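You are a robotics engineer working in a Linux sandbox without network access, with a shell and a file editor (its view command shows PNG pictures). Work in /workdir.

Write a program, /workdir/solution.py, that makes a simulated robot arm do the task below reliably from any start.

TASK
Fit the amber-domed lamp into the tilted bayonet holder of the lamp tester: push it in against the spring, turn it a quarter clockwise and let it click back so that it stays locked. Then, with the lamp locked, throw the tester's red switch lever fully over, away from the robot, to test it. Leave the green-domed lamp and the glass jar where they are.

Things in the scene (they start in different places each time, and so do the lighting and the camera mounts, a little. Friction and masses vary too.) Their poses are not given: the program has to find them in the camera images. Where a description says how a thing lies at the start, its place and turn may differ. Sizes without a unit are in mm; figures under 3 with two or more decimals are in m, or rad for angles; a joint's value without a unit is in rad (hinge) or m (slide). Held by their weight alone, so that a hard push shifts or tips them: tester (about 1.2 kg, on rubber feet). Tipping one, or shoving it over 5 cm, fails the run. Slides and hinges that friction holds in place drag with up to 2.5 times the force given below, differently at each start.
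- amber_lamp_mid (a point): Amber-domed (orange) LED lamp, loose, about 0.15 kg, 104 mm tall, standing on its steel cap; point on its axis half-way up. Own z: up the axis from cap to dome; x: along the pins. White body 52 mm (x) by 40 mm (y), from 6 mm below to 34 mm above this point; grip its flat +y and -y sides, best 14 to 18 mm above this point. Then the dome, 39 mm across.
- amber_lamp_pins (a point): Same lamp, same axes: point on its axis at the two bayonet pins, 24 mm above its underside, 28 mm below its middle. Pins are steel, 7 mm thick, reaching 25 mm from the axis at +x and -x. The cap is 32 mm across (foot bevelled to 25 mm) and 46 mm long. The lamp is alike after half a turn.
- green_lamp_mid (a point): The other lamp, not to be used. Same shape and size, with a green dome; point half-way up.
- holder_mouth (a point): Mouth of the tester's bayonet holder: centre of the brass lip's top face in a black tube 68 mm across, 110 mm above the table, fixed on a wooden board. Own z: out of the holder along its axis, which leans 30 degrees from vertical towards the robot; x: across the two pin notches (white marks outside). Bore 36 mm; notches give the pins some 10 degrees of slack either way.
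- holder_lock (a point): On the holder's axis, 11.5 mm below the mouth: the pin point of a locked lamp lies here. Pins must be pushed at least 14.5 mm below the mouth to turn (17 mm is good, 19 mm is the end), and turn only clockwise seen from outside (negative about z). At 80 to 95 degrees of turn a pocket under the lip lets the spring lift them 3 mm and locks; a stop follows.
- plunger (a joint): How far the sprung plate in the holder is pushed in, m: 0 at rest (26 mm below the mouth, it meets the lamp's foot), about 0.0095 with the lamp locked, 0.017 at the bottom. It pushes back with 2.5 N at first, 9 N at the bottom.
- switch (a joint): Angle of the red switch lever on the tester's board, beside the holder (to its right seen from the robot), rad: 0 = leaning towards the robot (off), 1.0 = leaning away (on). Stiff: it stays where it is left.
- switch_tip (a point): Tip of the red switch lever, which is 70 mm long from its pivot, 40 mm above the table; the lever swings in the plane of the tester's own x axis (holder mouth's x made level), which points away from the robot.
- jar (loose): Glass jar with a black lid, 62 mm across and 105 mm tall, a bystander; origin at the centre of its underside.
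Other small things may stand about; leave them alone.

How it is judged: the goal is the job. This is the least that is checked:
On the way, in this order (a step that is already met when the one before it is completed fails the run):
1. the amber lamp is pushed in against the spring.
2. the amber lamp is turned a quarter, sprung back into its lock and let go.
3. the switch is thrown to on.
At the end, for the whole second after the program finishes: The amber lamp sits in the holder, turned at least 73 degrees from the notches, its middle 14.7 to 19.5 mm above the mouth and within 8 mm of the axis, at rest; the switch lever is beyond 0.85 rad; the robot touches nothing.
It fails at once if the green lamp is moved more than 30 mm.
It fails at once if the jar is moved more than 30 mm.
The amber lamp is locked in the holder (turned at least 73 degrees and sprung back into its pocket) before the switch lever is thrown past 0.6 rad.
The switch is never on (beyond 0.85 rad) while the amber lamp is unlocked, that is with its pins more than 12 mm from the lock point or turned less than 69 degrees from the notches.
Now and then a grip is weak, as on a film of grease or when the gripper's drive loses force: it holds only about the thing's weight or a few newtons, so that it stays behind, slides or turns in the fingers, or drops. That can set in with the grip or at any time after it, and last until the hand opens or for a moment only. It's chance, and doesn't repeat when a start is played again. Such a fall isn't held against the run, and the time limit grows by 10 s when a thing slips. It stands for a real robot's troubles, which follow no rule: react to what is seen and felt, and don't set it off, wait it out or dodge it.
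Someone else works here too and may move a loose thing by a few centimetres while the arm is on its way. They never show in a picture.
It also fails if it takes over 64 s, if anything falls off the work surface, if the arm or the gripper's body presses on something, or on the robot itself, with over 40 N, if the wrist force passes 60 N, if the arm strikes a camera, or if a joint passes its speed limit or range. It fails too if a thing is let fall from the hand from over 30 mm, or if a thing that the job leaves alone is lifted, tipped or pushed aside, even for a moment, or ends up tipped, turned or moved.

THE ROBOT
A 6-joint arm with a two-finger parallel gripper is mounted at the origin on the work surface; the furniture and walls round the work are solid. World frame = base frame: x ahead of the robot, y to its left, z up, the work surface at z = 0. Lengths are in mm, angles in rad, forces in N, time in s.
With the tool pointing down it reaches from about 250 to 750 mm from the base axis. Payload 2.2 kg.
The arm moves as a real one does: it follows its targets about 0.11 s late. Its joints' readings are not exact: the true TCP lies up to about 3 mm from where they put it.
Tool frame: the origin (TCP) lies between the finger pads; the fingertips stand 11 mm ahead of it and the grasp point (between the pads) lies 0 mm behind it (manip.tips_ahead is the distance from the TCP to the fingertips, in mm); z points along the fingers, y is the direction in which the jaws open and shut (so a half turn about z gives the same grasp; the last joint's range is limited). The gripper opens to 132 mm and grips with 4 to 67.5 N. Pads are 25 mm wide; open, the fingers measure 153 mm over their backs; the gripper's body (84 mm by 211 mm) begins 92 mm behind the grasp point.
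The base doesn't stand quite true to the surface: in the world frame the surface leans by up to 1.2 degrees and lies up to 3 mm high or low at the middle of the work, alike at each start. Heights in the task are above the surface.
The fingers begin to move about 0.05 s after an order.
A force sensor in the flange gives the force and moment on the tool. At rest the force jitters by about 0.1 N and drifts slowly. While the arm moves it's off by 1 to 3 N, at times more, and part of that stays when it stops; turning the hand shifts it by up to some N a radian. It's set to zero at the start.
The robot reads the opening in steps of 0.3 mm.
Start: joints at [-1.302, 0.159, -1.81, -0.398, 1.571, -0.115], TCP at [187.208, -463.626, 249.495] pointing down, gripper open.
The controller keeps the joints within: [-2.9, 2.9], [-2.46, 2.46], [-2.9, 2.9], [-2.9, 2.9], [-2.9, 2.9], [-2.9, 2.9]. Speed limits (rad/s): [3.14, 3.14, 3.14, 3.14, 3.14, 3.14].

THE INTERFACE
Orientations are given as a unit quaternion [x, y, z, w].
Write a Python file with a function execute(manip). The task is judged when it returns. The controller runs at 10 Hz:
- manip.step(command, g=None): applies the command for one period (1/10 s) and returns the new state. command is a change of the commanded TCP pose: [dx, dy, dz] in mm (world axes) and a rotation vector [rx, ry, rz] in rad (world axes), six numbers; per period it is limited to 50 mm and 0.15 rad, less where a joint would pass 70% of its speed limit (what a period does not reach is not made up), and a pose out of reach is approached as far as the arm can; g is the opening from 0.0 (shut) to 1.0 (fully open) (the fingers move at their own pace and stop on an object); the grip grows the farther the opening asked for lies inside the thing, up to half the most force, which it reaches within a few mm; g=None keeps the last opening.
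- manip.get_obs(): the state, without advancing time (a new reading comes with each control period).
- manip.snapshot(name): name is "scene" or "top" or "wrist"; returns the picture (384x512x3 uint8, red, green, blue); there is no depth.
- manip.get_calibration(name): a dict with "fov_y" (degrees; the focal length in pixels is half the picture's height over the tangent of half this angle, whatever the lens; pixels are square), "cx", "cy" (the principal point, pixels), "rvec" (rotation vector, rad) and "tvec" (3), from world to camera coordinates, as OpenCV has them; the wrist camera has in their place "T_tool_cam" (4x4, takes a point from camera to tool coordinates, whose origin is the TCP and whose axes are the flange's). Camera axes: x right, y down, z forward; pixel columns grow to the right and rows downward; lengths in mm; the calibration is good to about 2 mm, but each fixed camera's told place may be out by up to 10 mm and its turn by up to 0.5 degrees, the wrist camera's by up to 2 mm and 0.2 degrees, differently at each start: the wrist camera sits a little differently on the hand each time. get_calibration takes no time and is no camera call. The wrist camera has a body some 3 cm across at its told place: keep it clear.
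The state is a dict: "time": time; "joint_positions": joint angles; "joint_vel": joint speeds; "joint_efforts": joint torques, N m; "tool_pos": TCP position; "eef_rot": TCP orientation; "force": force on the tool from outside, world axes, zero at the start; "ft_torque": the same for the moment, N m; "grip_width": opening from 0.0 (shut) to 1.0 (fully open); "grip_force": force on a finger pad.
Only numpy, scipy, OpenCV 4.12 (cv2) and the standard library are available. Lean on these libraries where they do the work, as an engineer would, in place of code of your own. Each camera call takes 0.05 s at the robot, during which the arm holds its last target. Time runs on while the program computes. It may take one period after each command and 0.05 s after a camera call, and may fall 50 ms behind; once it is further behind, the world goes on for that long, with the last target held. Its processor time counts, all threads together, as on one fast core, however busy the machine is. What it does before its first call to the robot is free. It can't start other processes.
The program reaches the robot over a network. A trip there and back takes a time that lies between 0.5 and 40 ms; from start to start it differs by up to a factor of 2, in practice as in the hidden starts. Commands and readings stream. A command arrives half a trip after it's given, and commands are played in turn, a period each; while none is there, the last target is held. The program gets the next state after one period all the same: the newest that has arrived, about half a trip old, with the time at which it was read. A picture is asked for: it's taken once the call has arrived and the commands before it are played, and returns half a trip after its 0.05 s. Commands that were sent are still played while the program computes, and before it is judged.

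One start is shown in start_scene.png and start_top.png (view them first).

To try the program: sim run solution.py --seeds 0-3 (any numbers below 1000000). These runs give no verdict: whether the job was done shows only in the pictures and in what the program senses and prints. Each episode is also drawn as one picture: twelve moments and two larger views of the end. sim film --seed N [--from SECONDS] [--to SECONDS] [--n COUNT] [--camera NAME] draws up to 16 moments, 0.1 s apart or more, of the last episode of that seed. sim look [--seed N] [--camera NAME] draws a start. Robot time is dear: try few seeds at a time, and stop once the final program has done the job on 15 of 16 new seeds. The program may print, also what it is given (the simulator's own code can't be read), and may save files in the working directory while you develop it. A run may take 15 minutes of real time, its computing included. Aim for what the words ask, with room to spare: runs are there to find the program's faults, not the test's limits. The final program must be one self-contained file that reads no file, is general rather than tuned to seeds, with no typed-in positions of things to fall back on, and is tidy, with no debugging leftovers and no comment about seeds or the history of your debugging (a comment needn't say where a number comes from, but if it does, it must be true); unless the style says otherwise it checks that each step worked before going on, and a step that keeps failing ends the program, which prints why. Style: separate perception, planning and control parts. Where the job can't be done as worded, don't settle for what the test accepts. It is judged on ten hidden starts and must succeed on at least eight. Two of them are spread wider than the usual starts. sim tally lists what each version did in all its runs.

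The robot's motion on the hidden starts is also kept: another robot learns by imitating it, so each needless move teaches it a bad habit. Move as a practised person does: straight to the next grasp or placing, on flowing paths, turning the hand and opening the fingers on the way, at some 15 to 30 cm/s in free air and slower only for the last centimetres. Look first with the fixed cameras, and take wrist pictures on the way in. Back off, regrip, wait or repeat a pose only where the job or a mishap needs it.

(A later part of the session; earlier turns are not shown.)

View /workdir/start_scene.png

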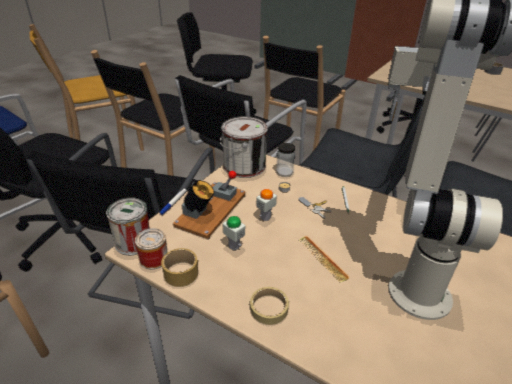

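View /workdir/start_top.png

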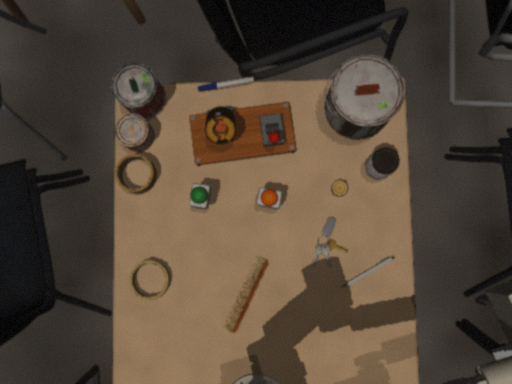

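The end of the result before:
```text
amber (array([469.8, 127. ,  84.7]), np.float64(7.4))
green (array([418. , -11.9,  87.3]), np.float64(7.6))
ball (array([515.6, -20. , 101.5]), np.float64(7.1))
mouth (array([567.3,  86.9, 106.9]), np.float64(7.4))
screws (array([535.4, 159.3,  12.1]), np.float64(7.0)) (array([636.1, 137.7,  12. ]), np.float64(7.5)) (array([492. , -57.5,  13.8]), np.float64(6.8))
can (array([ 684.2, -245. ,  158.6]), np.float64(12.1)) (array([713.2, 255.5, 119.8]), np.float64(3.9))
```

```bash
cd /workdir; cat > probe1.py <<'E'
import numpy as np, cv2, pickle, time, os
from scipy.spatial.transform import Rotation as Rot
def down(yaw,tilt=0): 
    return Rot.from_euler('z',yaw,degrees=True)*Rot.from_euler('y',-tilt,degrees=True)*Rot.from_euler('x',180,degrees=True)
def execute(m):
    o=m.get_obs(); S={'p':o['tool_pos'].copy(),'R':Rot.from_quat(o['eef_rot'])}
    L=[];P=[]
    def step(p,R,g=None):
        o=m.step(np.r_[p-S['p'],(R*S['R'].inv()).as_rotvec()],g);S['p']=p;S['R']=R;L.append((p,R.as_quat(),o))
    def snap(tag):
        a=m.get_obs();im=m.snapshot('wrist');P.append((tag,im,a,m.get_obs(),len(L)))
    def move(p,R,T,g=None,every=0):
        p0,R0=S['p'],S['R'];rv=(R*R0.inv()).as_rotvec();n=int(T*10)
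        for i in range(1,n+1):
            s=.5-.5*np.cos(np.pi*i/n);step(p0+(np.array(p)-p0)*s,Rot.from_rotvec(rv*s)*R0,g)
            if every and i%every==0: snap('mv')
    def rest(tag):
        for i in range(4):step(S['p'],S['R'])
        snap(tag)
    move([470,60,250],down(0),3.5);rest('a')
    move([470,127,150],down(15),1.2);rest('b')
    move([480,90,190],down(-10,30),1.5);rest('c')
    move([535,92,160],down(-10,30),1.0);rest('d')
    move([535,92,170],down(-100),2.0);rest('e')
    move([520,-20,160],down(-10),1.6);rest('f')
    move([500,160,170],down(-10),1.3,every=3);rest('g')
    move([520,20,170],down(60,20),1.6,g=0,every=4);rest('h')
    pickle.dump((L,P,m.get_calibration('wrist')),open('/workdir/d/p1.pkl','wb'))
E
sim run probe1.py --seeds 0-0
python3 -c "
import pickle,cv2,numpy as np
L,P,c=pickle.load(open('d/p1.pkl','rb'))
I=[p[1][:300,:,::-1] for p in P if p[0]!='mv']+[[p[1][:300,:,::-1] for p in P if p[0]=='mv'][1]]
cv2.imwrite('m.png',cv2.resize(np.vstack([np.hstack(I[i:i+3]) for i in (0,3,6)]),None,fx=1.3,fy=1.3,interpolation=cv2.INTER_CUBIC))
for p in P: print(p[0],p[2]['time'],p[3]['time'],p[2]['tool_pos'].round(1),p[3]['tool_pos'].round(1),L[p[4]-1][0].round(1),L[min(p[4],len(L)-1)][2]['time'],p[3]['force'].round(1),p[3]['joint_positions'].round(2))
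for l in L[:42:2]: print(l[0].round(1),l[2]['time'],l[2]['tool_pos'].round(1),l[2]['force'].round(1))
"
```

View /workdir/m.png

```text
seed 0: ran (19.51 s)
  peaks (forces smoothed over 0.04 s; joint_speed as a share of its limit): {'wrist_N': 1.7, 'joint_speed': 0.54}
seed 0 drawn, picture: /workdir/pics/film_2_0.png
1 run
a 3.8833 3.9667 [470.2  59.6 251. ] [470.2  59.6 251. ] [470.  60. 250.] 4.0667 [-12.3  -5.2  -0.8] [ 0.01  0.09 -1.89 -0.41  1.57  0.01]
b 5.5667 5.65 [470.3 126.6 151. ] [470.2 126.6 151. ] [470. 127. 150.] 5.75 [-13.4  -7.6  -0.1] [ 0.15  0.28 -2.05 -0.76  1.57 -0.12]
c 7.55 7.6333 [480.2  89.5 191.2] [480.2  89.5 191.1] [480.  90. 190.] 7.7333 [-8.4 -3.6 -5.3] [ 0.15  0.32 -2.45 -1.7   1.41  0.28]
d 9.0333 9.1167 [535.1  91.5 160.8] [535.1  91.5 160.9] [535.  92. 160.] 9.2167 [-9.2 -3.8 -5. ] [ 0.13  0.5  -2.3  -1.73  1.42  0.27]
e 11.5167 11.6 [535.2  91.6 171.3] [535.2  91.6 171.4] [535.  92. 170.] 11.7 [ 4.7 -2.7 -0.9] [ 0.07  0.37 -1.82 -0.62  1.57  1.81]
f 13.6 13.675 [520.4 -20.5 160.4] [520.3 -20.5 160.6] [520. -20. 160.] 13.775 [-10.9  -3.2  -0.4] [-0.15  0.34 -1.92 -0.69  1.57  0.03]
mv 13.975 14.0583 [519.2 -16.2 161.2] [518.4  -7.6 161.8] [517.5   2.6 161.3] 14.1583 [-11.   -1.3   0.2] [-0.13  0.33 -1.93 -0.69  1.57  0.06]
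mv 14.3583 14.4333 [515.5  29.7 164.3] [514.5  44.8 165.6] [511.2  59.2 164.4] 14.5333 [-10.9  -2.   -2.1] [-0.02  0.32 -1.94 -0.69  1.57  0.16]
mv 14.7333 14.8167 [505.2  92.6 164.8] [503.  108.9 166.1] [504.3 121.1 167.8] 14.9167 [-11.8  -1.3   0.5] [ 0.1   0.32 -1.93 -0.67  1.57  0.28]
mv 15.1167 15.2 [501.8 144.1 172.3] [500.8 152.5 172. ] [500.3 157.4 169.9] 15.3 [-10.5  -3.1   0. ] [ 0.19  0.32 -1.9  -0.65  1.57  0.37]
g 15.7 15.7833 [500.1 159.6 170.9] [500.1 159.5 170.9] [500. 160. 170.] 15.8833 [-10.3  -3.6  -0.5] [ 0.2   0.33 -1.89 -0.65  1.57  0.38]
mv 16.1833 16.2667 [501.8 153.8 168.8] [502.5 147.7 168.3] [502.9 139.5 170. ] 16.3667 [-11.1  -5.8  -0.4] [ 0.17  0.32 -1.94 -0.72  1.58  0.21]
mv 16.6667 16.75 [507.8 112.8 168.2] [509.4 101.6 168.1] [510.  90. 170.] 16.85 [-13.8  -9.4  -0.9] [ 0.04  0.3  -2.06 -0.9   1.67 -0.32]
mv 17.15 17.2333 [515.6  59.7 168.7] [517.7  50.  170.2] [517.1  40.5 170. ] 17.3333 [-12.3 -15.2  -2.6] [-0.14  0.29 -2.1  -0.96  1.82 -0.92]
mv 17.6333 17.7083 [519.2  26.2 170.8] [519.6  24.  170.8] [520.  20. 170.] 17.8083 [-13.1 -15.   -3.5] [-0.22  0.3  -2.09 -0.92  1.9  -1.24]
h 18.1083 18.1917 [520.   20.1 170.9] [520.1  19.8 170.9] [520.  20. 170.] 18.1083 [-12.  -15.2  -3.4] [-0.23  0.3  -2.09 -0.92  1.91 -1.26]
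[ 187.6 -462.1  248.6] 0.0833 [ 187.1 -463.2  248.6] [-0.2 -0.3  0.1]
[ 192.2 -453.8  248.6] 0.2833 [ 187.6 -461.8  248.5] [-0.1 -2.1 -0.1]
[ 201.1 -437.3  248.7] 0.4833 [ 193.9 -449.8  248.7] [-0.3 -0.5 -0.5]
[ 214.1 -413.2  248.7] 0.6833 [ 204.9 -430.6  249.4] [-3.2  0.5 -0.2]
[ 230.8 -382.4  248.8] 0.8833 [ 219.3 -404.2  249.6] [-3.1 -1.  -0.8]
[ 250.6 -345.7  248.9] 1.0833 [ 237.1 -371.5  249.8] [-3.2  1.2  0.3]
[ 272.9 -304.4  249. ] 1.2833 [ 257.8 -333.9  250.3] [-5.3  0.1  0.2]
[ 297.1 -259.8  249.1] 1.4833 [ 281.4 -292.7  251.3] [-4.5  0.2  0.3]
[ 322.2 -213.3  249.3] 1.6833 [ 306.  -247.6  251.6] [-6.6 -0.6 -0.6]
[ 347.5 -166.5  249.4] 1.8833 [ 331.3 -200.9  251.8] [-6.3 -1.2 -0.9]
[ 372.3 -120.8  249.5] 2.0833 [ 355.3 -153.4  251.9] [-8.2 -1.6 -0.3]
[395.6 -77.6 249.6] 2.2833 [ 376.7 -107.   250.7] [-7.7 -0.1  0.4]
[416.7 -38.5 249.7] 2.4833 [398.6 -65.1 250.6] [-10.5  -3.1  -1. ]
[435.1  -4.6 249.8] 2.6833 [418.8 -27.6 250.9] [-10.9  -3.3  -1.4]
[450.   23.  249.9] 2.8833 [436.    4.4 251.2] [-10.7  -4.9   0. ]
[461.   43.3 250. ] 3.0833 [450.7  29.7 251.6] [-10.7  -2.9   0.4]
[467.7  55.8 250. ] 3.2833 [463.1  47.5 251.6] [-11.5  -4.7  -0.3]
[470.  60. 250.] 3.4833 [469.3  57.3 251.3] [-12.3  -3.9  -0.1]
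[470.  60. 250.] 3.6833 [470.2  59.6 251. ] [-12.1  -4.9  -0.7]
[470.  60. 250.] 3.8833 [470.2  59.6 251. ] [-12.2  -5.3  -0.7]
[470.   64.5 243.3] 4.1667 [470.1  60.3 250.2] [-12.6  -5.8  -0.3]
```

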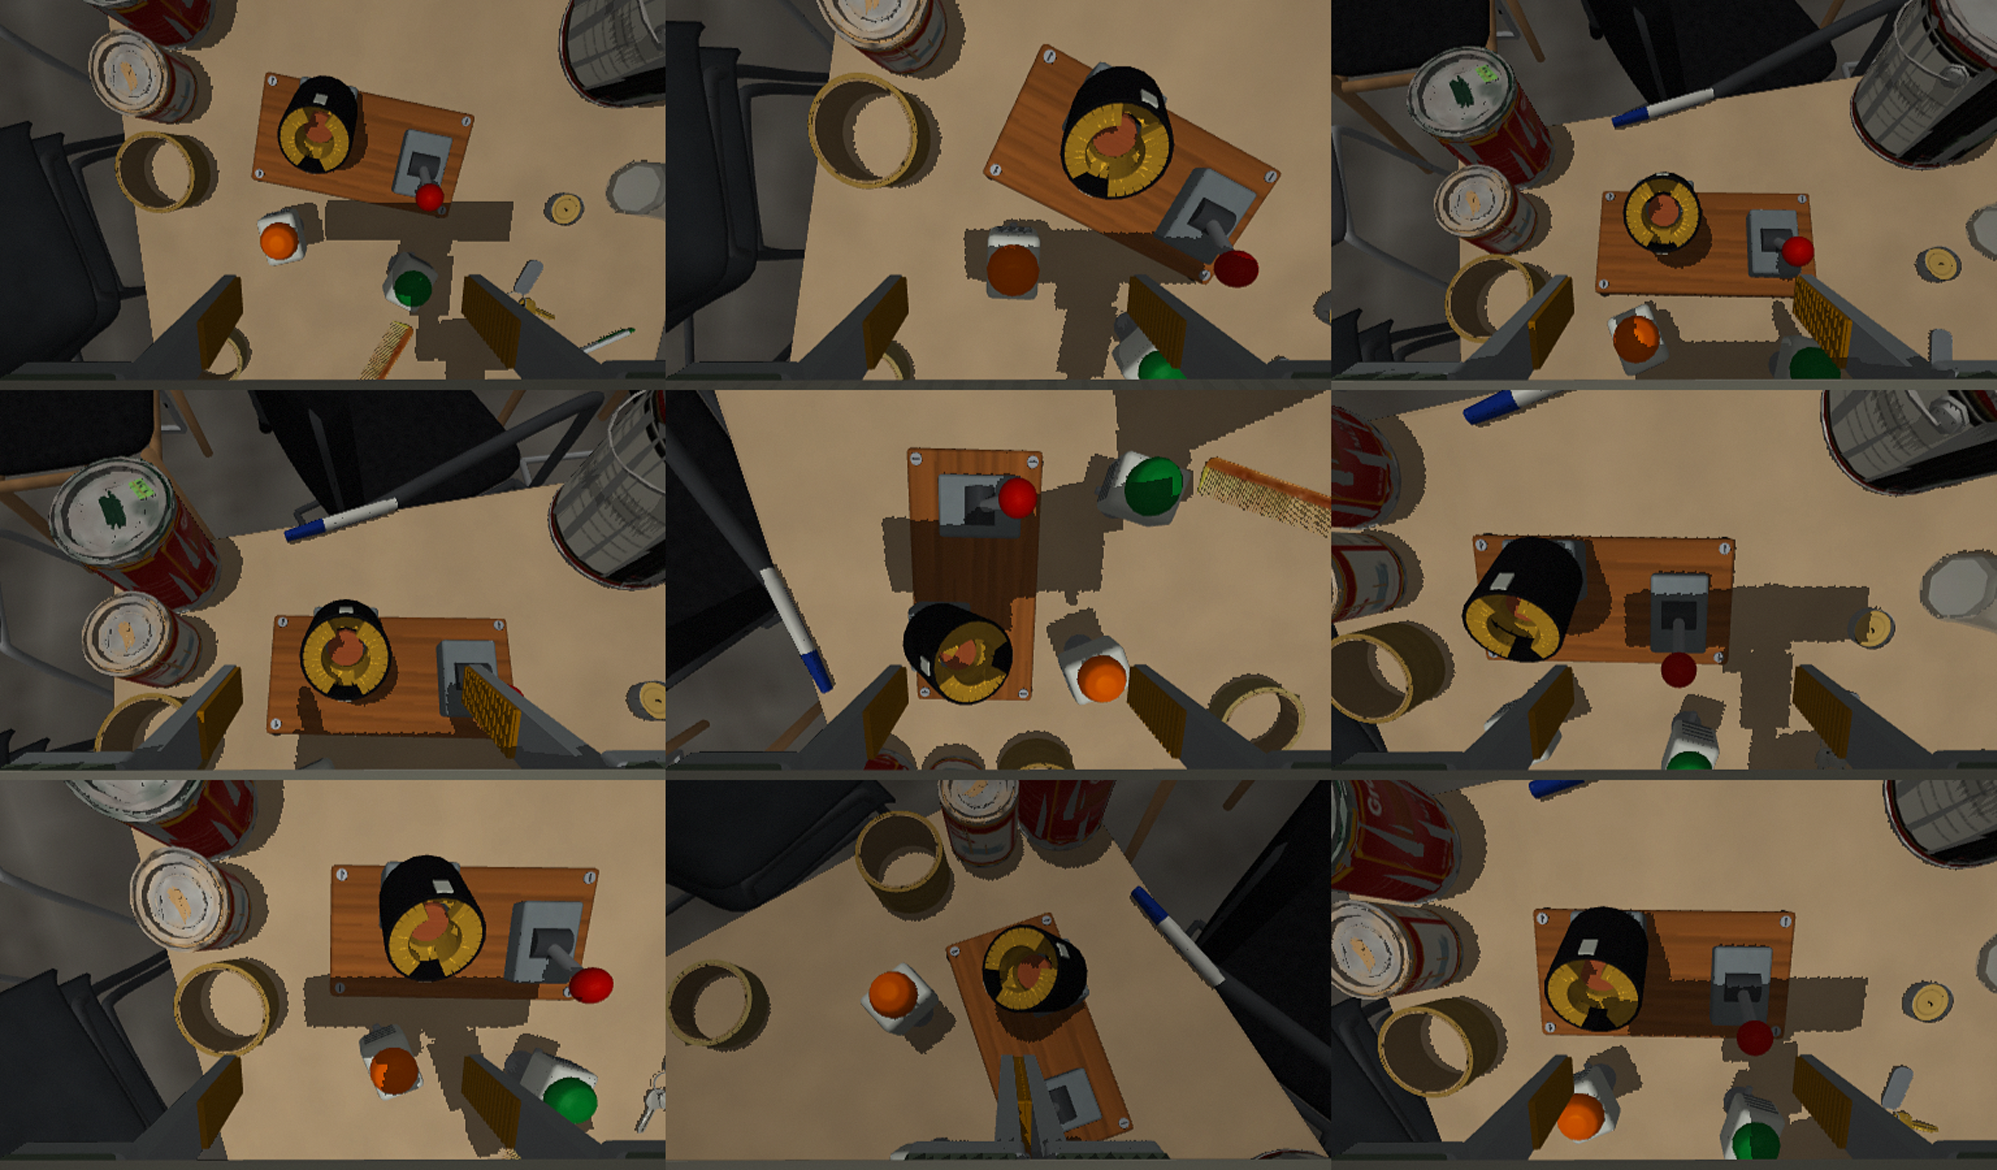

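```bash
cd /workdir; python3 -c "
import pickle,cv2,numpy as np
L,P,c=pickle.load(open('d/p1.pkl','rb'))
Q={p[0]:p[1][:,:,::-1] for p in P}
def z(t,x,y): return cv2.resize(Q[t][y-50:y+50,x-50:x+50],None,fx=5,fy=5,interpolation=cv2.INTER_NEAREST)
I=[z('a',243,100),z('b',347,105),z('d',266,200),z('g',333,105),z('a',215,183),z('b',266,203),z('e',330,218),z('h',180,165)]
m=np.vstack([np.hstack(I[:4]),np.hstack(I[4:])])
cv2.imwrite('m.png',(255*(m/255.)**.7).astype('uint8'))
print(Q['b'][207,255:295:2]); print(Q['d'][205,228:305:2]);print(Q['a'][185,195:235:2])
"
```

View /workdir/m.png

```text
[[ 0 30 83]
 [ 0 32 82]
 [ 0 32 83]
 [ 0 32 86]
 [ 0 33 86]
 [ 0 33 85]
 [ 0 31 85]
 [ 0 31 84]
 [ 0 31 85]
 [ 0 33 83]
 [ 0 31 85]
 [ 0 31 82]
 [ 0 33 83]
 [ 0 30 82]
 [ 0 30 80]
 [ 0 26 74]
 [17 40 70]
 [42 55 66]
 [41 55 65]
 [41 57 66]]
[[ 28  72 125]
 [ 21  41  67]
 [ 11  11  13]
 [ 27 110 151]
 [ 23 106 144]
 [ 26 106 143]
 [ 24 104 142]
 [ 23 105 142]
 [ 24 106 144]
 [ 22 107 145]
 [ 15  48  65]
 [ 11  41  55]
 [ 10  41  55]
 [ 12  32  57]
 [ 31  64 135]
 [ 30  61 129]
 [ 31  64 131]
 [ 31  64 131]
 [ 28  61 129]
 [ 29  62 130]
 [ 29  63 131]
 [ 33  63 131]
 [ 31  61 129]
 [ 31  61 131]
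 [ 33  63 134]
 [  8  38  49]
 [ 15  66  90]
 [ 17  60  84]
 [ 17  73  99]
 [ 27 111 150]
 [ 22 104 143]
 [ 26 105 142]
 [ 26 108 148]
 [ 23 103 141]
 [ 21  89 122]
 [ 18  49  65]
 [ 12   9   9]
 [ 13  27  48]
 [ 26  66 120]]
[[ 92 122 144]
 [ 92 122 147]
 [ 95 125 145]
 [  0  55 151]
 [  0  67 176]
 [  0  68 177]
 [  0  74 185]
 [  0  88 197]
 [  0  86 196]
 [  0  85 195]
 [  0  87 195]
 [  0  77 185]
 [  0  64 166]
 [  0  60 158]
 [  0  62 161]
 [  0  46 124]
 [  0  29  83]
 [  9  31  65]
 [ 53  55  53]
 [ 55  59  58]]
```

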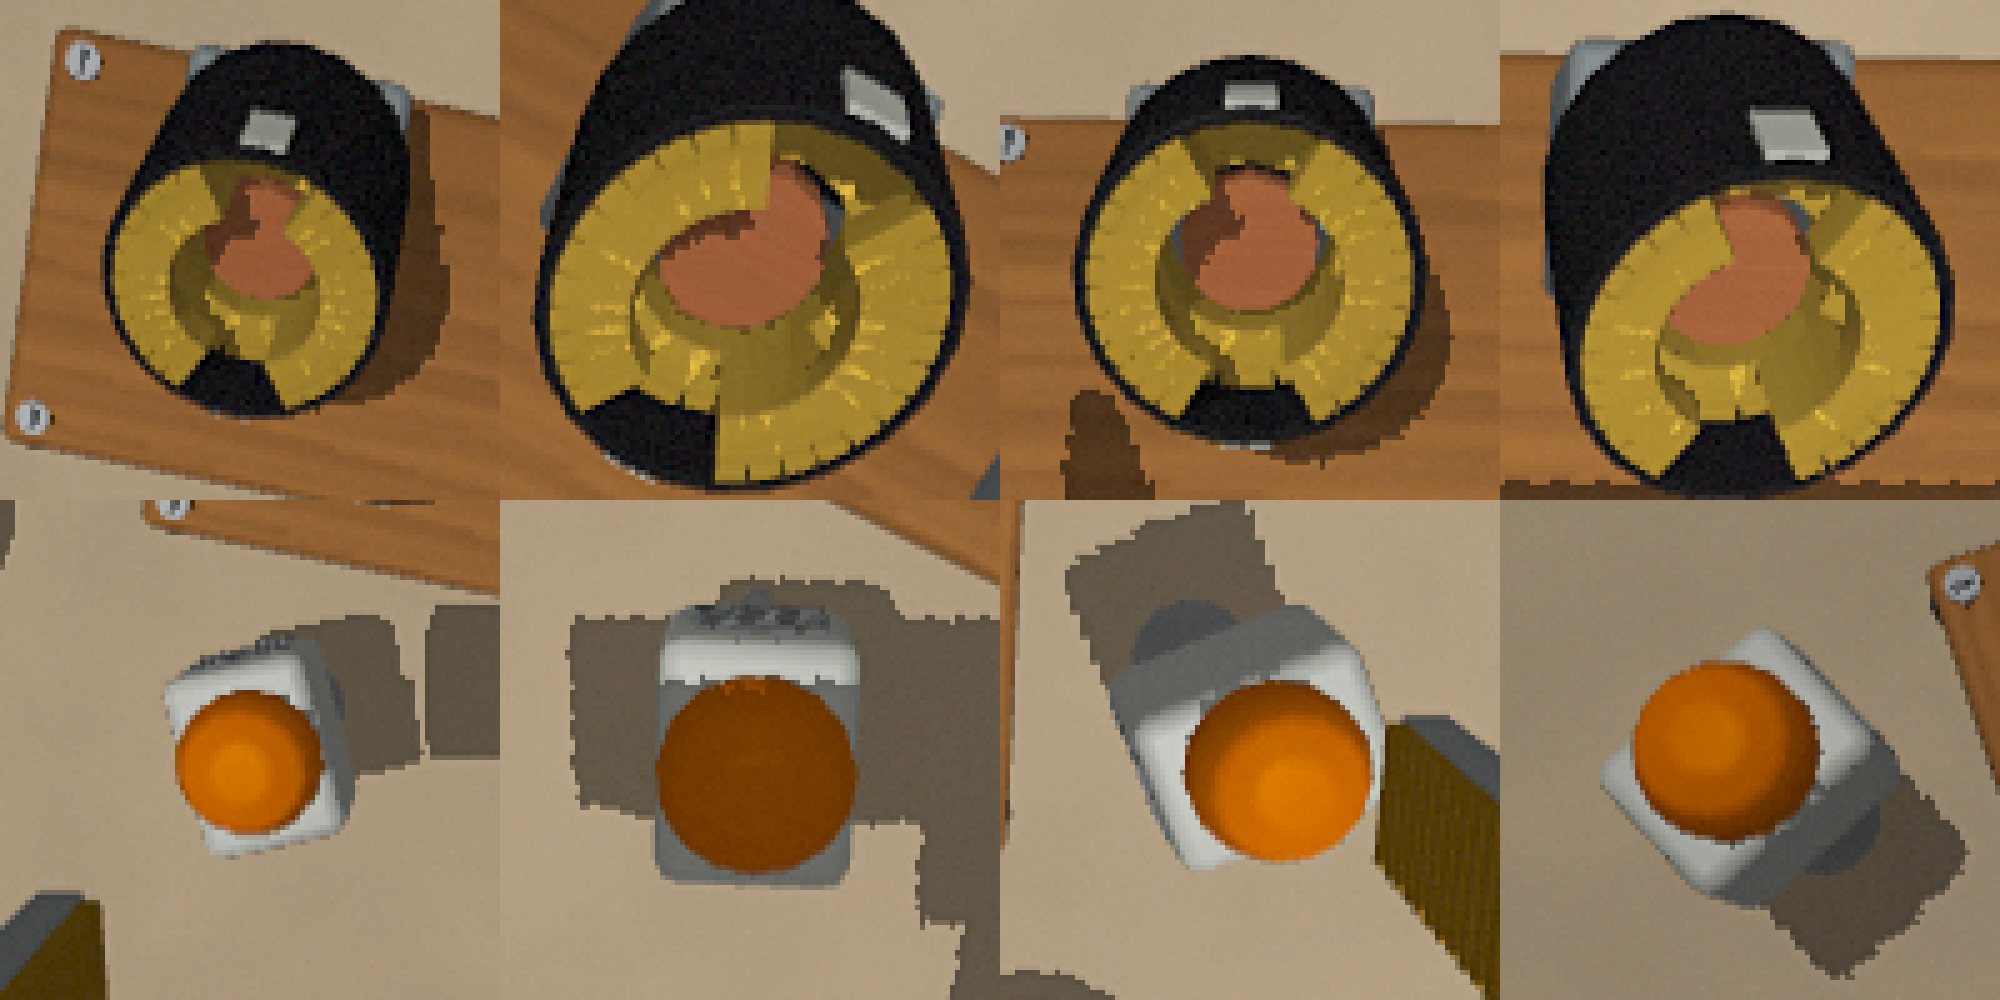

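```bash
cd /workdir; cat > ba.py <<'E'
import pickle,cv2,numpy as np
from scipy.spatial.transform import Rotation as Rot
from scipy.optimize import least_squares
from scipy.ndimage import map_coordinates as mc
L,P,c=pickle.load(open('d/p1.pkl','rb'))
f0=192/np.tan(np.radians(c['fov_y'])/2);TC=c['T_tool_cam']
def T(o):
    M=np.eye(4);M[:3,:3]=Rot.from_quat(o['eef_rot']).as_matrix();M[:3,3]=o['tool_pos'];return M@TC
def proj(M,X,k=0):
    Y=(X-M[:3,3])@M[:3,:3];x=Y[:,:2]/Y[:,2:];x=x*(1+k*(x**2).sum(1,keepdims=True));return x*f0+[c['cx'],c['cy']]
def back(M,uv,z):
    d=M[:3,:3]@np.array([(uv[0]-c['cx'])/f0,(uv[1]-c['cy'])/f0,1]);return M[:3,3]+d*(z-M[2,3])/d[2]
Ma=T(P[0][3])
S0=np.array([back(Ma,np.array(u)/1.3,12) for u in [(259,174),(272,80),(467,121),(441,210)]]);B0=back(Ma,np.array([430,197])/1.3,101);H0=back(Ma,np.array([313,137])/1.3,110)
print(S0,B0,H0)
def feats(im,M):
    I=im.astype(float)+1;r,g,b=I.transpose(2,0,1);out={}
    for name,m,X,amin in [('s%d'%i,(b>.8*r)&(b>30),S0[i],12) for i in range(4)]+[('b',(g<.2*r)&(b<.2*r)&(r>35),B0,150)]:
        u=proj(M,X[None])[0]
        n,l,st,ce=cv2.connectedComponentsWithStats(m.astype('uint8'))
        d=np.linalg.norm(ce-u,axis=1)+1e3*(st[:,4]<amin);j=d.argmin()
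        if d[j]<9 and st[j,4]<amin*8:
            h=cv2.convexHull(np.argwhere(l==j)[:,::-1].astype('int32'));mm=cv2.moments(h);out[name]=np.array([mm['m10'],mm['m01']])/mm['m00']
            if name=='b':out['ba']=st[j,4]
    return out
V=[(p,T(p[3])) for p in P if p[0]!='mv'];F=[feats(p[1],M) for p,M in V]
def ringpts(im,M):
    A=(Rot.from_euler('z',-11,degrees=True)*Rot.from_euler('y',-30,degrees=True)).as_matrix();pts=[]
    I=im.astype(float);Y=I[...,1]-I[...,2]
    for a in np.radians(np.r_[35:146:4,215:326:4]):
        rr=np.arange(24,40,.1);uv=proj(M,H0+np.outer(rr,A@[np.cos(a),np.sin(a),0]))
        R,G,B=[mc(I[...,k],uv.T[::-1],order=1) for k in range(3)];y=G
        br=(G>.62*R)&(B<.4*G)&(G>25)
        i0=np.argmax(br)
        if not br.any():continue
        lv=np.median(y[br]);j=np.nonzero((y<(lv+8)/2)&(np.arange(len(y))>i0+5))[0]
        if len(j) and y[j[0]:j[0]+15].min()<.4*lv: pts.append(uv[j[0]])
    return np.array(pts)
RP=[ringpts(p[1],M) for p,M in V]
print([list(f) for f in F],[len(r) for r in RP])
def res(x,ret=False):
    o=x[:3];R=Rot.from_rotvec(x[3:6]).as_matrix();sx,sy0,sy1,sx1,sz=x[6:11];ball=x[11:14];rad=x[14];k=x[15];dc=x[16:22]
    S=np.array([[sx,sy0,sz],[sx1,sy0,sz],[sx1,sy1,sz],[sx,sy1,sz],ball])@R.T+o
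    D=np.eye(4);D[:3,3]=dc[:3];D[:3,:3]=Rot.from_rotvec(dc[3:]).as_matrix()
    r=[dc[:3]/2,dc[3:]/.003];A=R@Rot.from_euler('y',-30,degrees=True).as_matrix()
    for i,((p,M),f,rp) in enumerate(zip(V,F,RP)):
        M=M@D;M[:3,3]+=x[22+3*i:25+3*i];r.append(x[22+3*i:25+3*i]/1.5)
        uv=proj(M,S,k);e=[]
        for j,n in enumerate(['s0','s1','s2','s3','b']):
            if n in f:e.append((uv[j]-f[n])/.3)
        if len(rp):
            xn=(rp-[c['cx'],c['cy']])/f0;xn=xn/(1+k*(xn**2).sum(1,keepdims=True));d=np.c_[xn,np.ones(len(xn))]@M[:3,:3].T@A;oo=(M[:3,3]-o)@A
            q=oo+d*(-oo[2]/d[:,2:]);e.append((np.hypot(q[:,0],q[:,1])-rad)/.6)
        r+=e
        if ret:print(p[0],np.concatenate(e[:-1]).round(1),e[-1].mean().round(2),e[-1].std().round(2),x[22+3*i:25+3*i].round(1), 'ballr',np.sqrt(f.get('ba',0)/np.pi)/f0*np.linalg.norm(S[4]-M[:3,3])*(((S[4]-M[:3,3])@M[:3,2])/np.linalg.norm(S[4]-M[:3,3]))**1.5)
    return S if ret else np.concatenate(r)
x0=np.r_[H0,0,0,-.19,-45,65,-160,60,-98,-30,-115,-9,31,0,np.zeros(6+3*len(V))]
s=least_squares(res,x0,loss='soft_l1',x_scale='jac');x=s.x;print(x[:22].round(3),s.cost);S=res(x,True);print(S)
print('normal',Rot.from_rotvec(x[3:6]).as_matrix()[:,2])
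for p in P:
    if p[0]!='mv':continue
    M0,M1=T(p[2]),T(p[3]);f=feats(p[1],(M0+M1)/2)
    D=np.eye(4);D[:3,3]=x[16:19];D[:3,:3]=Rot.from_rotvec(x[19:22]).as_matrix()
    def rr(t):
        uv=proj((M0+(M1-M0)*t[0])@D,S,x[15]);return np.concatenate([uv[j]-f[n] for j,n in enumerate(['s0','s1','s2','s3','b']) if n in f])
    q=least_squares(rr,[.5]);print(q.x,(p[3]['time']-p[2]['time']),(1-q.x)*(p[3]['time']-p[2]['time']),np.linalg.norm(M0[:3,3]-M1[:3,3]),q.fun.round(1))
E
python3 ba.py
```

```text
[[531.41246497 160.4349023   12.        ]
 [634.52450252 140.52743639  12.        ]
 [591.23602957 -81.71369881  12.        ]
 [488.57613054 -59.26797819  12.        ]] [513.16447152 -21.14259242 101.        ] [567.35393404  89.3364779  110.        ]
[['s0', 's1', 's2', 's3', 'b', 'ba'], ['s0', 's1', 's2', 's3', 'b', 'ba'], ['s0', 's1', 's2', 'b', 'ba'], ['s0', 's1', 's2'], ['s0', 's1', 's2', 's3', 'b', 'ba'], ['s0', 's1', 's2', 's3', 'b', 'ba'], ['s0', 's1', 's2', 's3', 'b', 'ba'], ['s0', 's1', 's2']] [56, 56, 56, 56, 55, 56, 56, 56]
[ 5.64793e+02  8.86400e+01  1.11823e+02 -2.20000e-02 -4.00000e-03
 -1.97000e-01 -4.45090e+01  6.46840e+01 -1.54336e+02  5.69990e+01
 -9.07980e+01 -2.82180e+01 -1.14561e+02 -5.96000e+00  3.08670e+01
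  3.00000e-03 -6.87000e-01 -3.59000e-01 -2.40000e-02  1.00000e-03
  3.00000e-03  1.00000e-03] 31.965639013996416
a [ 0.1 -0.2 -0.1 -0.9 -0.1  0.5 -0.2  0.2  0.1 -0.4] -0.01 0.24 [0.1 0.4 0. ] ballr 12.551409926927105
b [-0.4  0.   0.2 -0.1 -0.2 -0.1  0.3  0.4 -0.2  0.4] 0.05 0.33 [-0.1 -0.2  0.1] ballr 12.399507357056086
c [ 0.5  0.3 -0.2  0.7 -0.2  0.3 -0.  -1.1] -0.05 0.27 [ 0.2  0.1 -0.2] ballr 12.56453870581798
d [ 0.6  0.4 -0.1  0.1 -0.4 -1. ] -0.04 0.4 [-0.1 -0.2 -0.4] ballr 0.0
e [ 0.2  1.  -0.1  0.2  0.4  0.2  0.3  0.2 -0.6 -0.2] -0.02 0.31 [ 0.  -0.2 -0.3] ballr 12.69265817294428
f [ 1.9 -4.4 -0.1 -0.6 -0.1  0.3 -0.2 -0.   0.3  0.5] -0.01 0.26 [0.  0.2 0.6] ballr 12.377255757753353
g [-0.2 -0.1  0.3  0.2  0.3  0.1  5.7 -0.8 -0.6  0.4] 0.04 0.19 [-0.2 -0.3 -0.4] ballr 12.425914346909808
h [ 0.1  0.2 -0.  -1.1 -0.2  0. ] -0.03 0.28 [-0.1  0.1  0.6] ballr 0.0
[[533.94107751 158.70234857  19.3638438 ]
 [633.49061597 138.86774453  19.98102235]
 [590.6752131  -75.87306646  24.76834961]
 [491.12567464 -56.03846242  24.15117106]
 [514.73396402 -18.30368468 108.19721121]]
normal [-0.00169027  0.02262479  0.9997426 ]
[0.37514655] 0.08329999999999949 [0.05205029] 8.67795394845369 [-0.1 -0.8 -0.2 -0.3  0.1  0.1 -0.   0.3  0.2  0.4]
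[0.45598749] 0.07499999999999929 [0.04080094] 15.231489864264017 [-0.   0.1  0.   0.1  0.2  0.1 -0.3  0.1  0.2  0.2]
[0.41721507] 0.08340000000000103 [0.04860426] 16.68617020582148 [ 0.1  0.1  0.3  0.1  0.   0.5 -0.1  0.3]
[0.43596778] 0.08329999999999949 [0.04698388] 8.568760255844532 [ 0.  -0.1  0.1  0.   0.   0.  -0.   0.1]
[0.39564999] 0.08340000000000103 [0.05040279] 4.156959889324109 [-0.1  0.3  0.   0.3 -0.3  0.1  1.3 -0.1 -0.4  0.1]
[0.3977813] 0.08330000000000126 [0.05016482] 10.404133262081377 [-0.4  0.  -0.2 -0.  -0.2 -0.1 -0.  -0.1]
[0.42135609] 0.08330000000000126 [0.04820104] 11.58053638192773 [-0.4  0.  -0.3 -0.1 -0.4 -0.1  0.2  6.9]
[0.53389067] 0.07500000000000284 [0.0349582] 2.8937366356679806 [ 0.  -0.2  0.3 -0.3  0.2  0.1]
```

```bash
cd /workdir; cat > lampfit.py <<'E'
exec(open('ba.py').read().split('Ma=T')[0])
D=np.eye(4);D[:3,3]=[-.69,-.36,0];D[:3,:3]=Rot.from_rotvec([.001,.003,.001]).as_matrix()
V=[(p,T(p[3])@D) for p in P if p[0] in 'abcegh']
Rt=Rot.from_rotvec([-.0226,-.0017,0])
def sdf(m):
    m=m.astype('uint8');return cv2.distanceTransform(1-m,2,0)-cv2.distanceTransform(m,2,0)+np.where(m,.5,-.5)
S=[];vis=[]
for p,M in V:
    r,g,b=(p[1].astype(float)+1).transpose(2,0,1)
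    dm=(b<.22*r)&(g>.27*r)&(g<.6*r)&(r>35);w=(b>.82*np.maximum(r,g))&(g>35)
    dm=cv2.morphologyEx(dm.astype('uint8'),cv2.MORPH_OPEN,np.ones((3,3)))
    u=cv2.morphologyEx((dm|w).astype('uint8'),cv2.MORPH_CLOSE,np.ones((5,5)))
    S.append((sdf(dm),sdf(u)));vis.append(np.dstack([w*200,u*100,dm*255]).astype('uint8')[:300])
cv2.imwrite('m.png',np.vstack([np.hstack(vis[:3]),np.hstack(vis[3:])]))
a=np.linspace(0,2*np.pi,32,endpoint=False)
def ring(r,z):return np.c_[r*np.cos(a),r*np.sin(a),z+0*a]
def samp(uv):
    h=cv2.convexHull(uv.astype('float32'),returnPoints=False)[:,0];q=uv[h];cc=q.mean(0);an=np.arctan2(*(q-cc).T[::-1]);o=np.argsort(an);q=q[o];an=an[o]
    t=np.linspace(-np.pi,np.pi,60,endpoint=False);return np.c_[np.interp(t,an,q[:,0],period=2*np.pi),np.interp(t,an,q[:,1],period=2*np.pi)]
sph=np.vstack([ring(np.cos(e),np.sin(e))[::2] for e in np.radians([-90,-45,0,45,90])])
def res(x):
    R=(Rt*Rot.from_euler('z',x[3])).as_matrix();r0,z0,rt=x[4:7];rr=x[7]
    dome=np.vstack([ring(r0,34)]+[ring(rt+(r0-rt)*np.cos(e),z0+(52-z0)*np.sin(e)) for e in np.linspace(0,np.pi/2,6)])
    body=np.vstack([sph*rr+[i*(26-rr),j*(20-rr),14+k*(20-rr)] for i in(-1,1) for j in(-1,1) for k in(-1,1)])
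    o=[]
    for (p,M),(sd,su) in zip(V,S):
        o.append(mc(sd,samp(proj(M,dome@R.T+x[:3])).T[::-1],order=1));o.append(mc(su,samp(proj(M,body@R.T+x[:3])).T[::-1],order=1).clip(0,None)+0*mc(su,samp(proj(M,body@R.T+x[:3])).T[::-1],order=1)+np.clip(mc(su,samp(proj(M,body@R.T+x[:3])).T[::-1],order=1),-1.5,0))
    return np.concatenate(o)
s=least_squares(res,[468,127,53,.26,19.5,36,5,3],loss='cauchy',f_scale=.5,diff_step=None,x_scale=[1,1,1,.03,1,1,1,1]);print(s.x.round(2),s.cost);r=s.fun.reshape(-1,2,60);print(np.median(r,2).round(2),r.std(2).round(2))
# kinematics
q=np.array([l[2]['joint_positions'] for l in L]);X=np.array([l[2]['tool_pos'] for l in L]);Z=Rot.from_quat([l[2]['eef_rot'] for l in L]).as_matrix()[:,:,2]
c1,s1=np.cos(q[:,0]),np.sin(q[:,0]);a2=q[:,1];a3=a2-q[:,2];a4=a3+q[:,3]
def v(an):return np.c_[c1*np.sin(an),s1*np.sin(an),np.cos(an)]
B=np.stack([v(0*a2),v(a2),v(a3),v(a4),np.c_[-s1,c1,0*c1],Z],2).reshape(-1,6);k=np.linalg.lstsq(B,X.ravel(),rcond=None);print(k[0],np.abs(B@k[0]-X.ravel()).max())
print([(round(l[2]['time'],2),round(l[2]['grip_width']*132,1)) for l in L[-22:]])
E
python3 lampfit.py
```

View /workdir/m.png

View /workdir/pics/film_2_0.png

```text
[4.6856e+02 1.2628e+02 5.1670e+01 2.3000e-01 1.8860e+01 3.7530e+01
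 6.6800e+00 5.9100e+00] 42.92544073451428
[[ 0.08 -0.17]
 [-0.11  0.02]
 [-0.13 -0.04]
 [ 0.05 -0.15]
 [-0.    0.01]
 [ 0.09 -0.15]] [[0.34 0.63]
 [0.35 0.42]
 [0.27 0.47]
 [0.36 1.05]
 [0.3  0.48]
 [0.29 0.67]]
[247.17 370.9  293.28 167.69  57.16 250.38] 6.039613253960852e-13
[(15.6, 131.9), (15.7, 131.9), (15.88, 131.0), (15.98, 110.4), (16.08, 82.9), (16.18, 54.8), (16.37, 6.3), (16.47, 0.9), (16.57, 0.6), (16.67, 0.6), (16.85, 0.6), (16.95, 0.6), (17.05, 0.6), (17.15, 0.6), (17.33, 0.6), (17.43, 0.6), (17.53, 0.6), (17.63, 0.6), (17.81, 0.6), (17.91, 0.6), (18.01, 0.6), (18.11, 0.6)]
```

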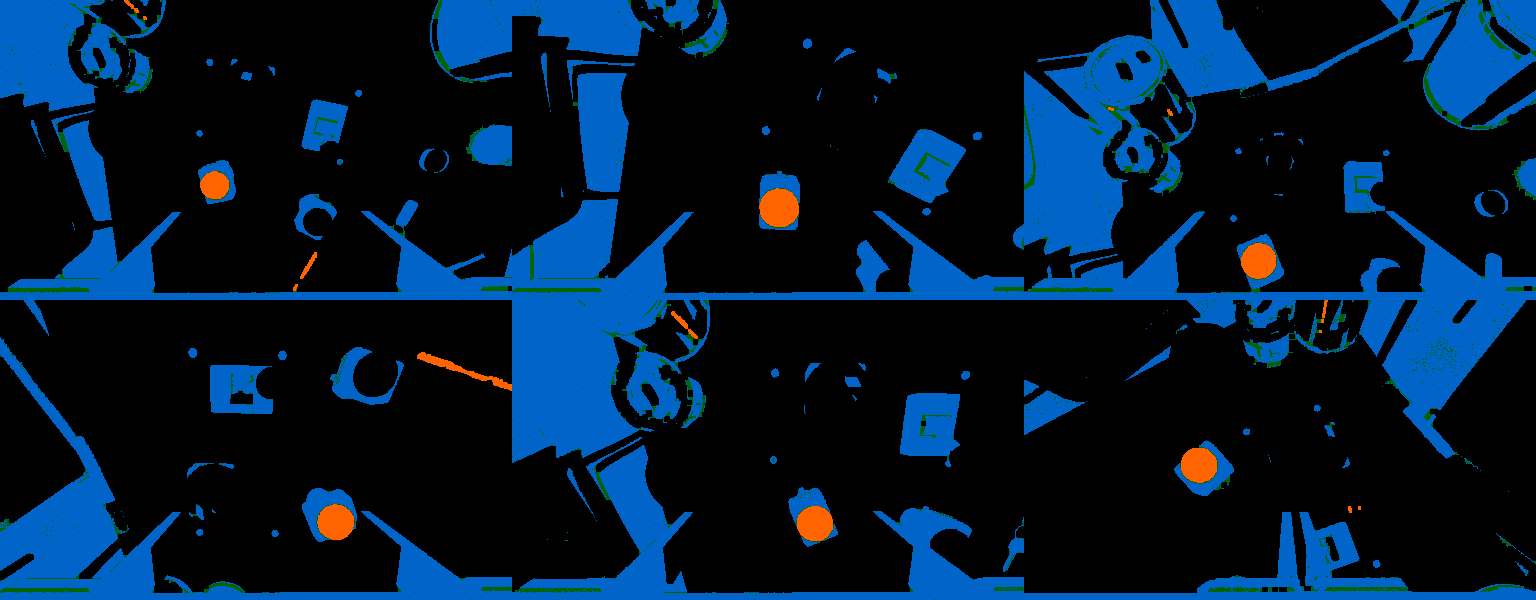

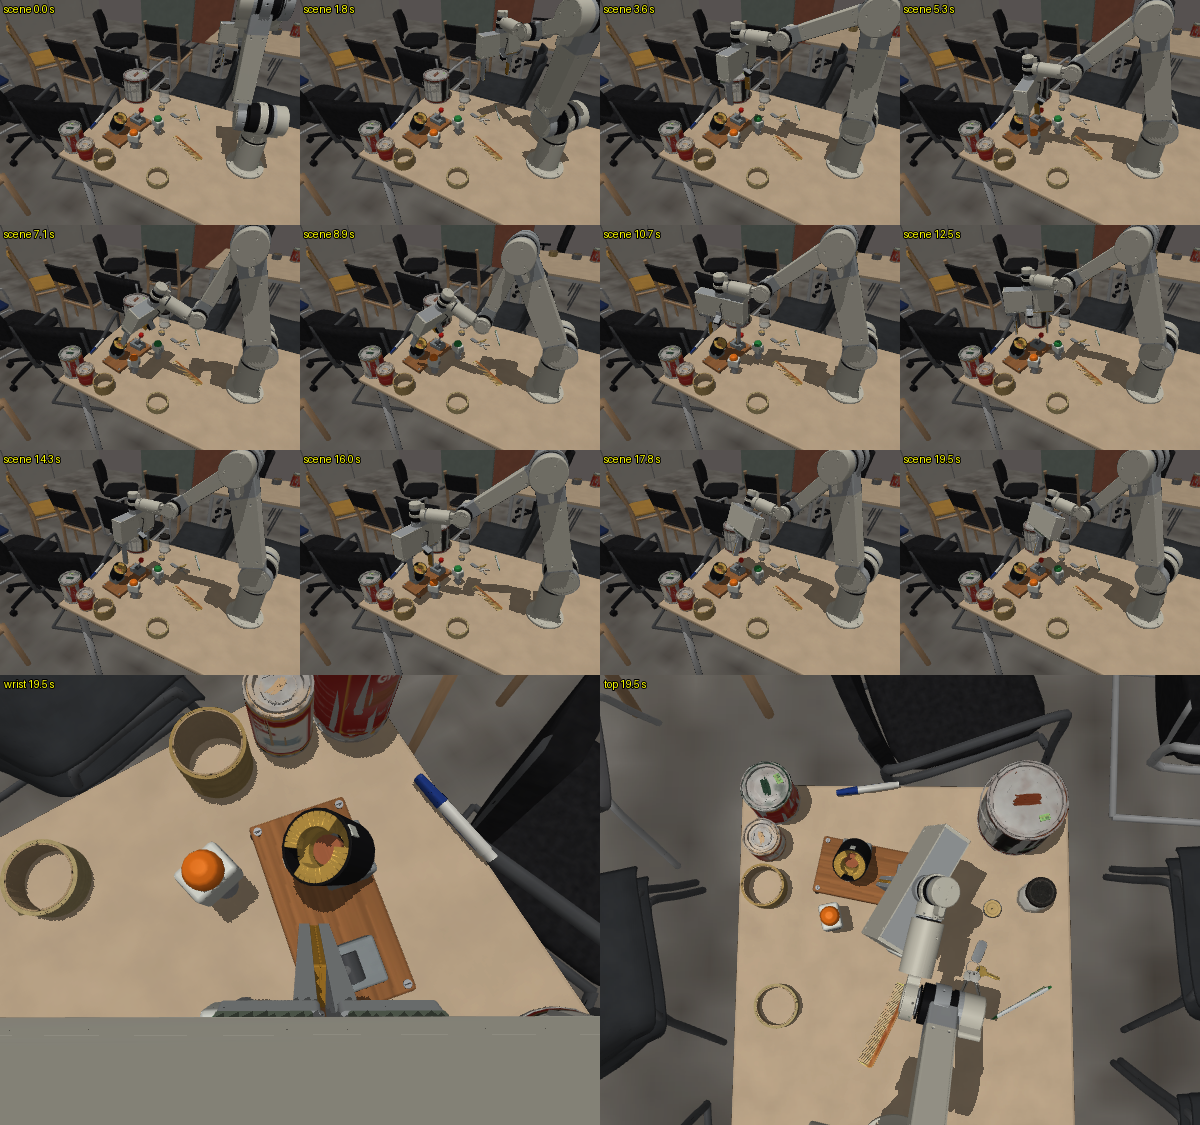

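```bash
cd /workdir; python3 -c "
import pickle,cv2,numpy as np
from scipy.spatial.transform import Rotation as Rot
L,P,c=pickle.load(open('d/p1.pkl','rb'))
R=Rot.from_quat([l[2]['eef_rot'] for l in L]).as_matrix()
for key in ('force','ft_torque'):
  F=np.array([l[2][key] for l in L])
  A=np.concatenate([R,np.tile(np.eye(3),(len(R),1,1))],2).reshape(-1,6)
  for n in (120,len(A)):
    k=np.linalg.lstsq(A[:n],F.ravel()[:n],rcond=1e-2)[0];e=(F.ravel()-A@k).reshape(-1,3);print(k.round(2),e.std(0).round(3),abs(e).max(0).round(2))
vis=[]
for i in (6,7,10,11,12,14,17,21):
  im=cv2.imread('pics/look_%d.png'%i)[60:260,100:400].astype(float)+1;b,g,r=im.transpose(2,0,1)
  v=im*.4
  v[(b>.82*np.maximum(r,g))&(g>35)]=(255,255,255);v[(b<.22*r)&(g>.27*r)&(g<.6*r)&(r>35)]=(0,128,255);v[(g<.2*r)&(b<.25*r)&(r>35)]=(0,0,255);v[(g>.63*r)&(g<.95*r)&(b<.42*g)&(g>25)]=(0,255,255)
  vis.append(v.astype('uint8'));print(im[190,150])
cv2.imwrite('m.png',cv2.resize(np.vstack([np.hstack(vis[:4]),np.hstack(vis[4:])]),None,fx=1.6,fy=1.6,interpolation=0))
"
```

View /workdir/m.png

```text
[ -9.05  -5.75   0.16  -2.91 -10.62  -0.24] [0.754 0.771 0.682] [2.34 2.25 2.5 ]
[ -9.5   -5.99   1.45  -2.57 -11.03   1.06] [0.692 0.76  0.682] [2.47 2.16 2.43]
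[ 0.21 -0.28 -0.03 -0.35  0.12  0.02] [0.109 0.209 0.089] [0.4  0.63 0.2 ]
[ 0.22 -0.43 -0.03 -0.39  0.13 -0.01] [0.086 0.2   0.091] [0.24 0.47 0.18]
[ 95. 124. 149.]
[ 75. 112. 134.]
[110. 143. 144.]
[102. 133. 141.]
[ 65.  95. 107.]
[101. 139. 147.]
[ 98. 125. 151.]
[102. 136. 141.]
```

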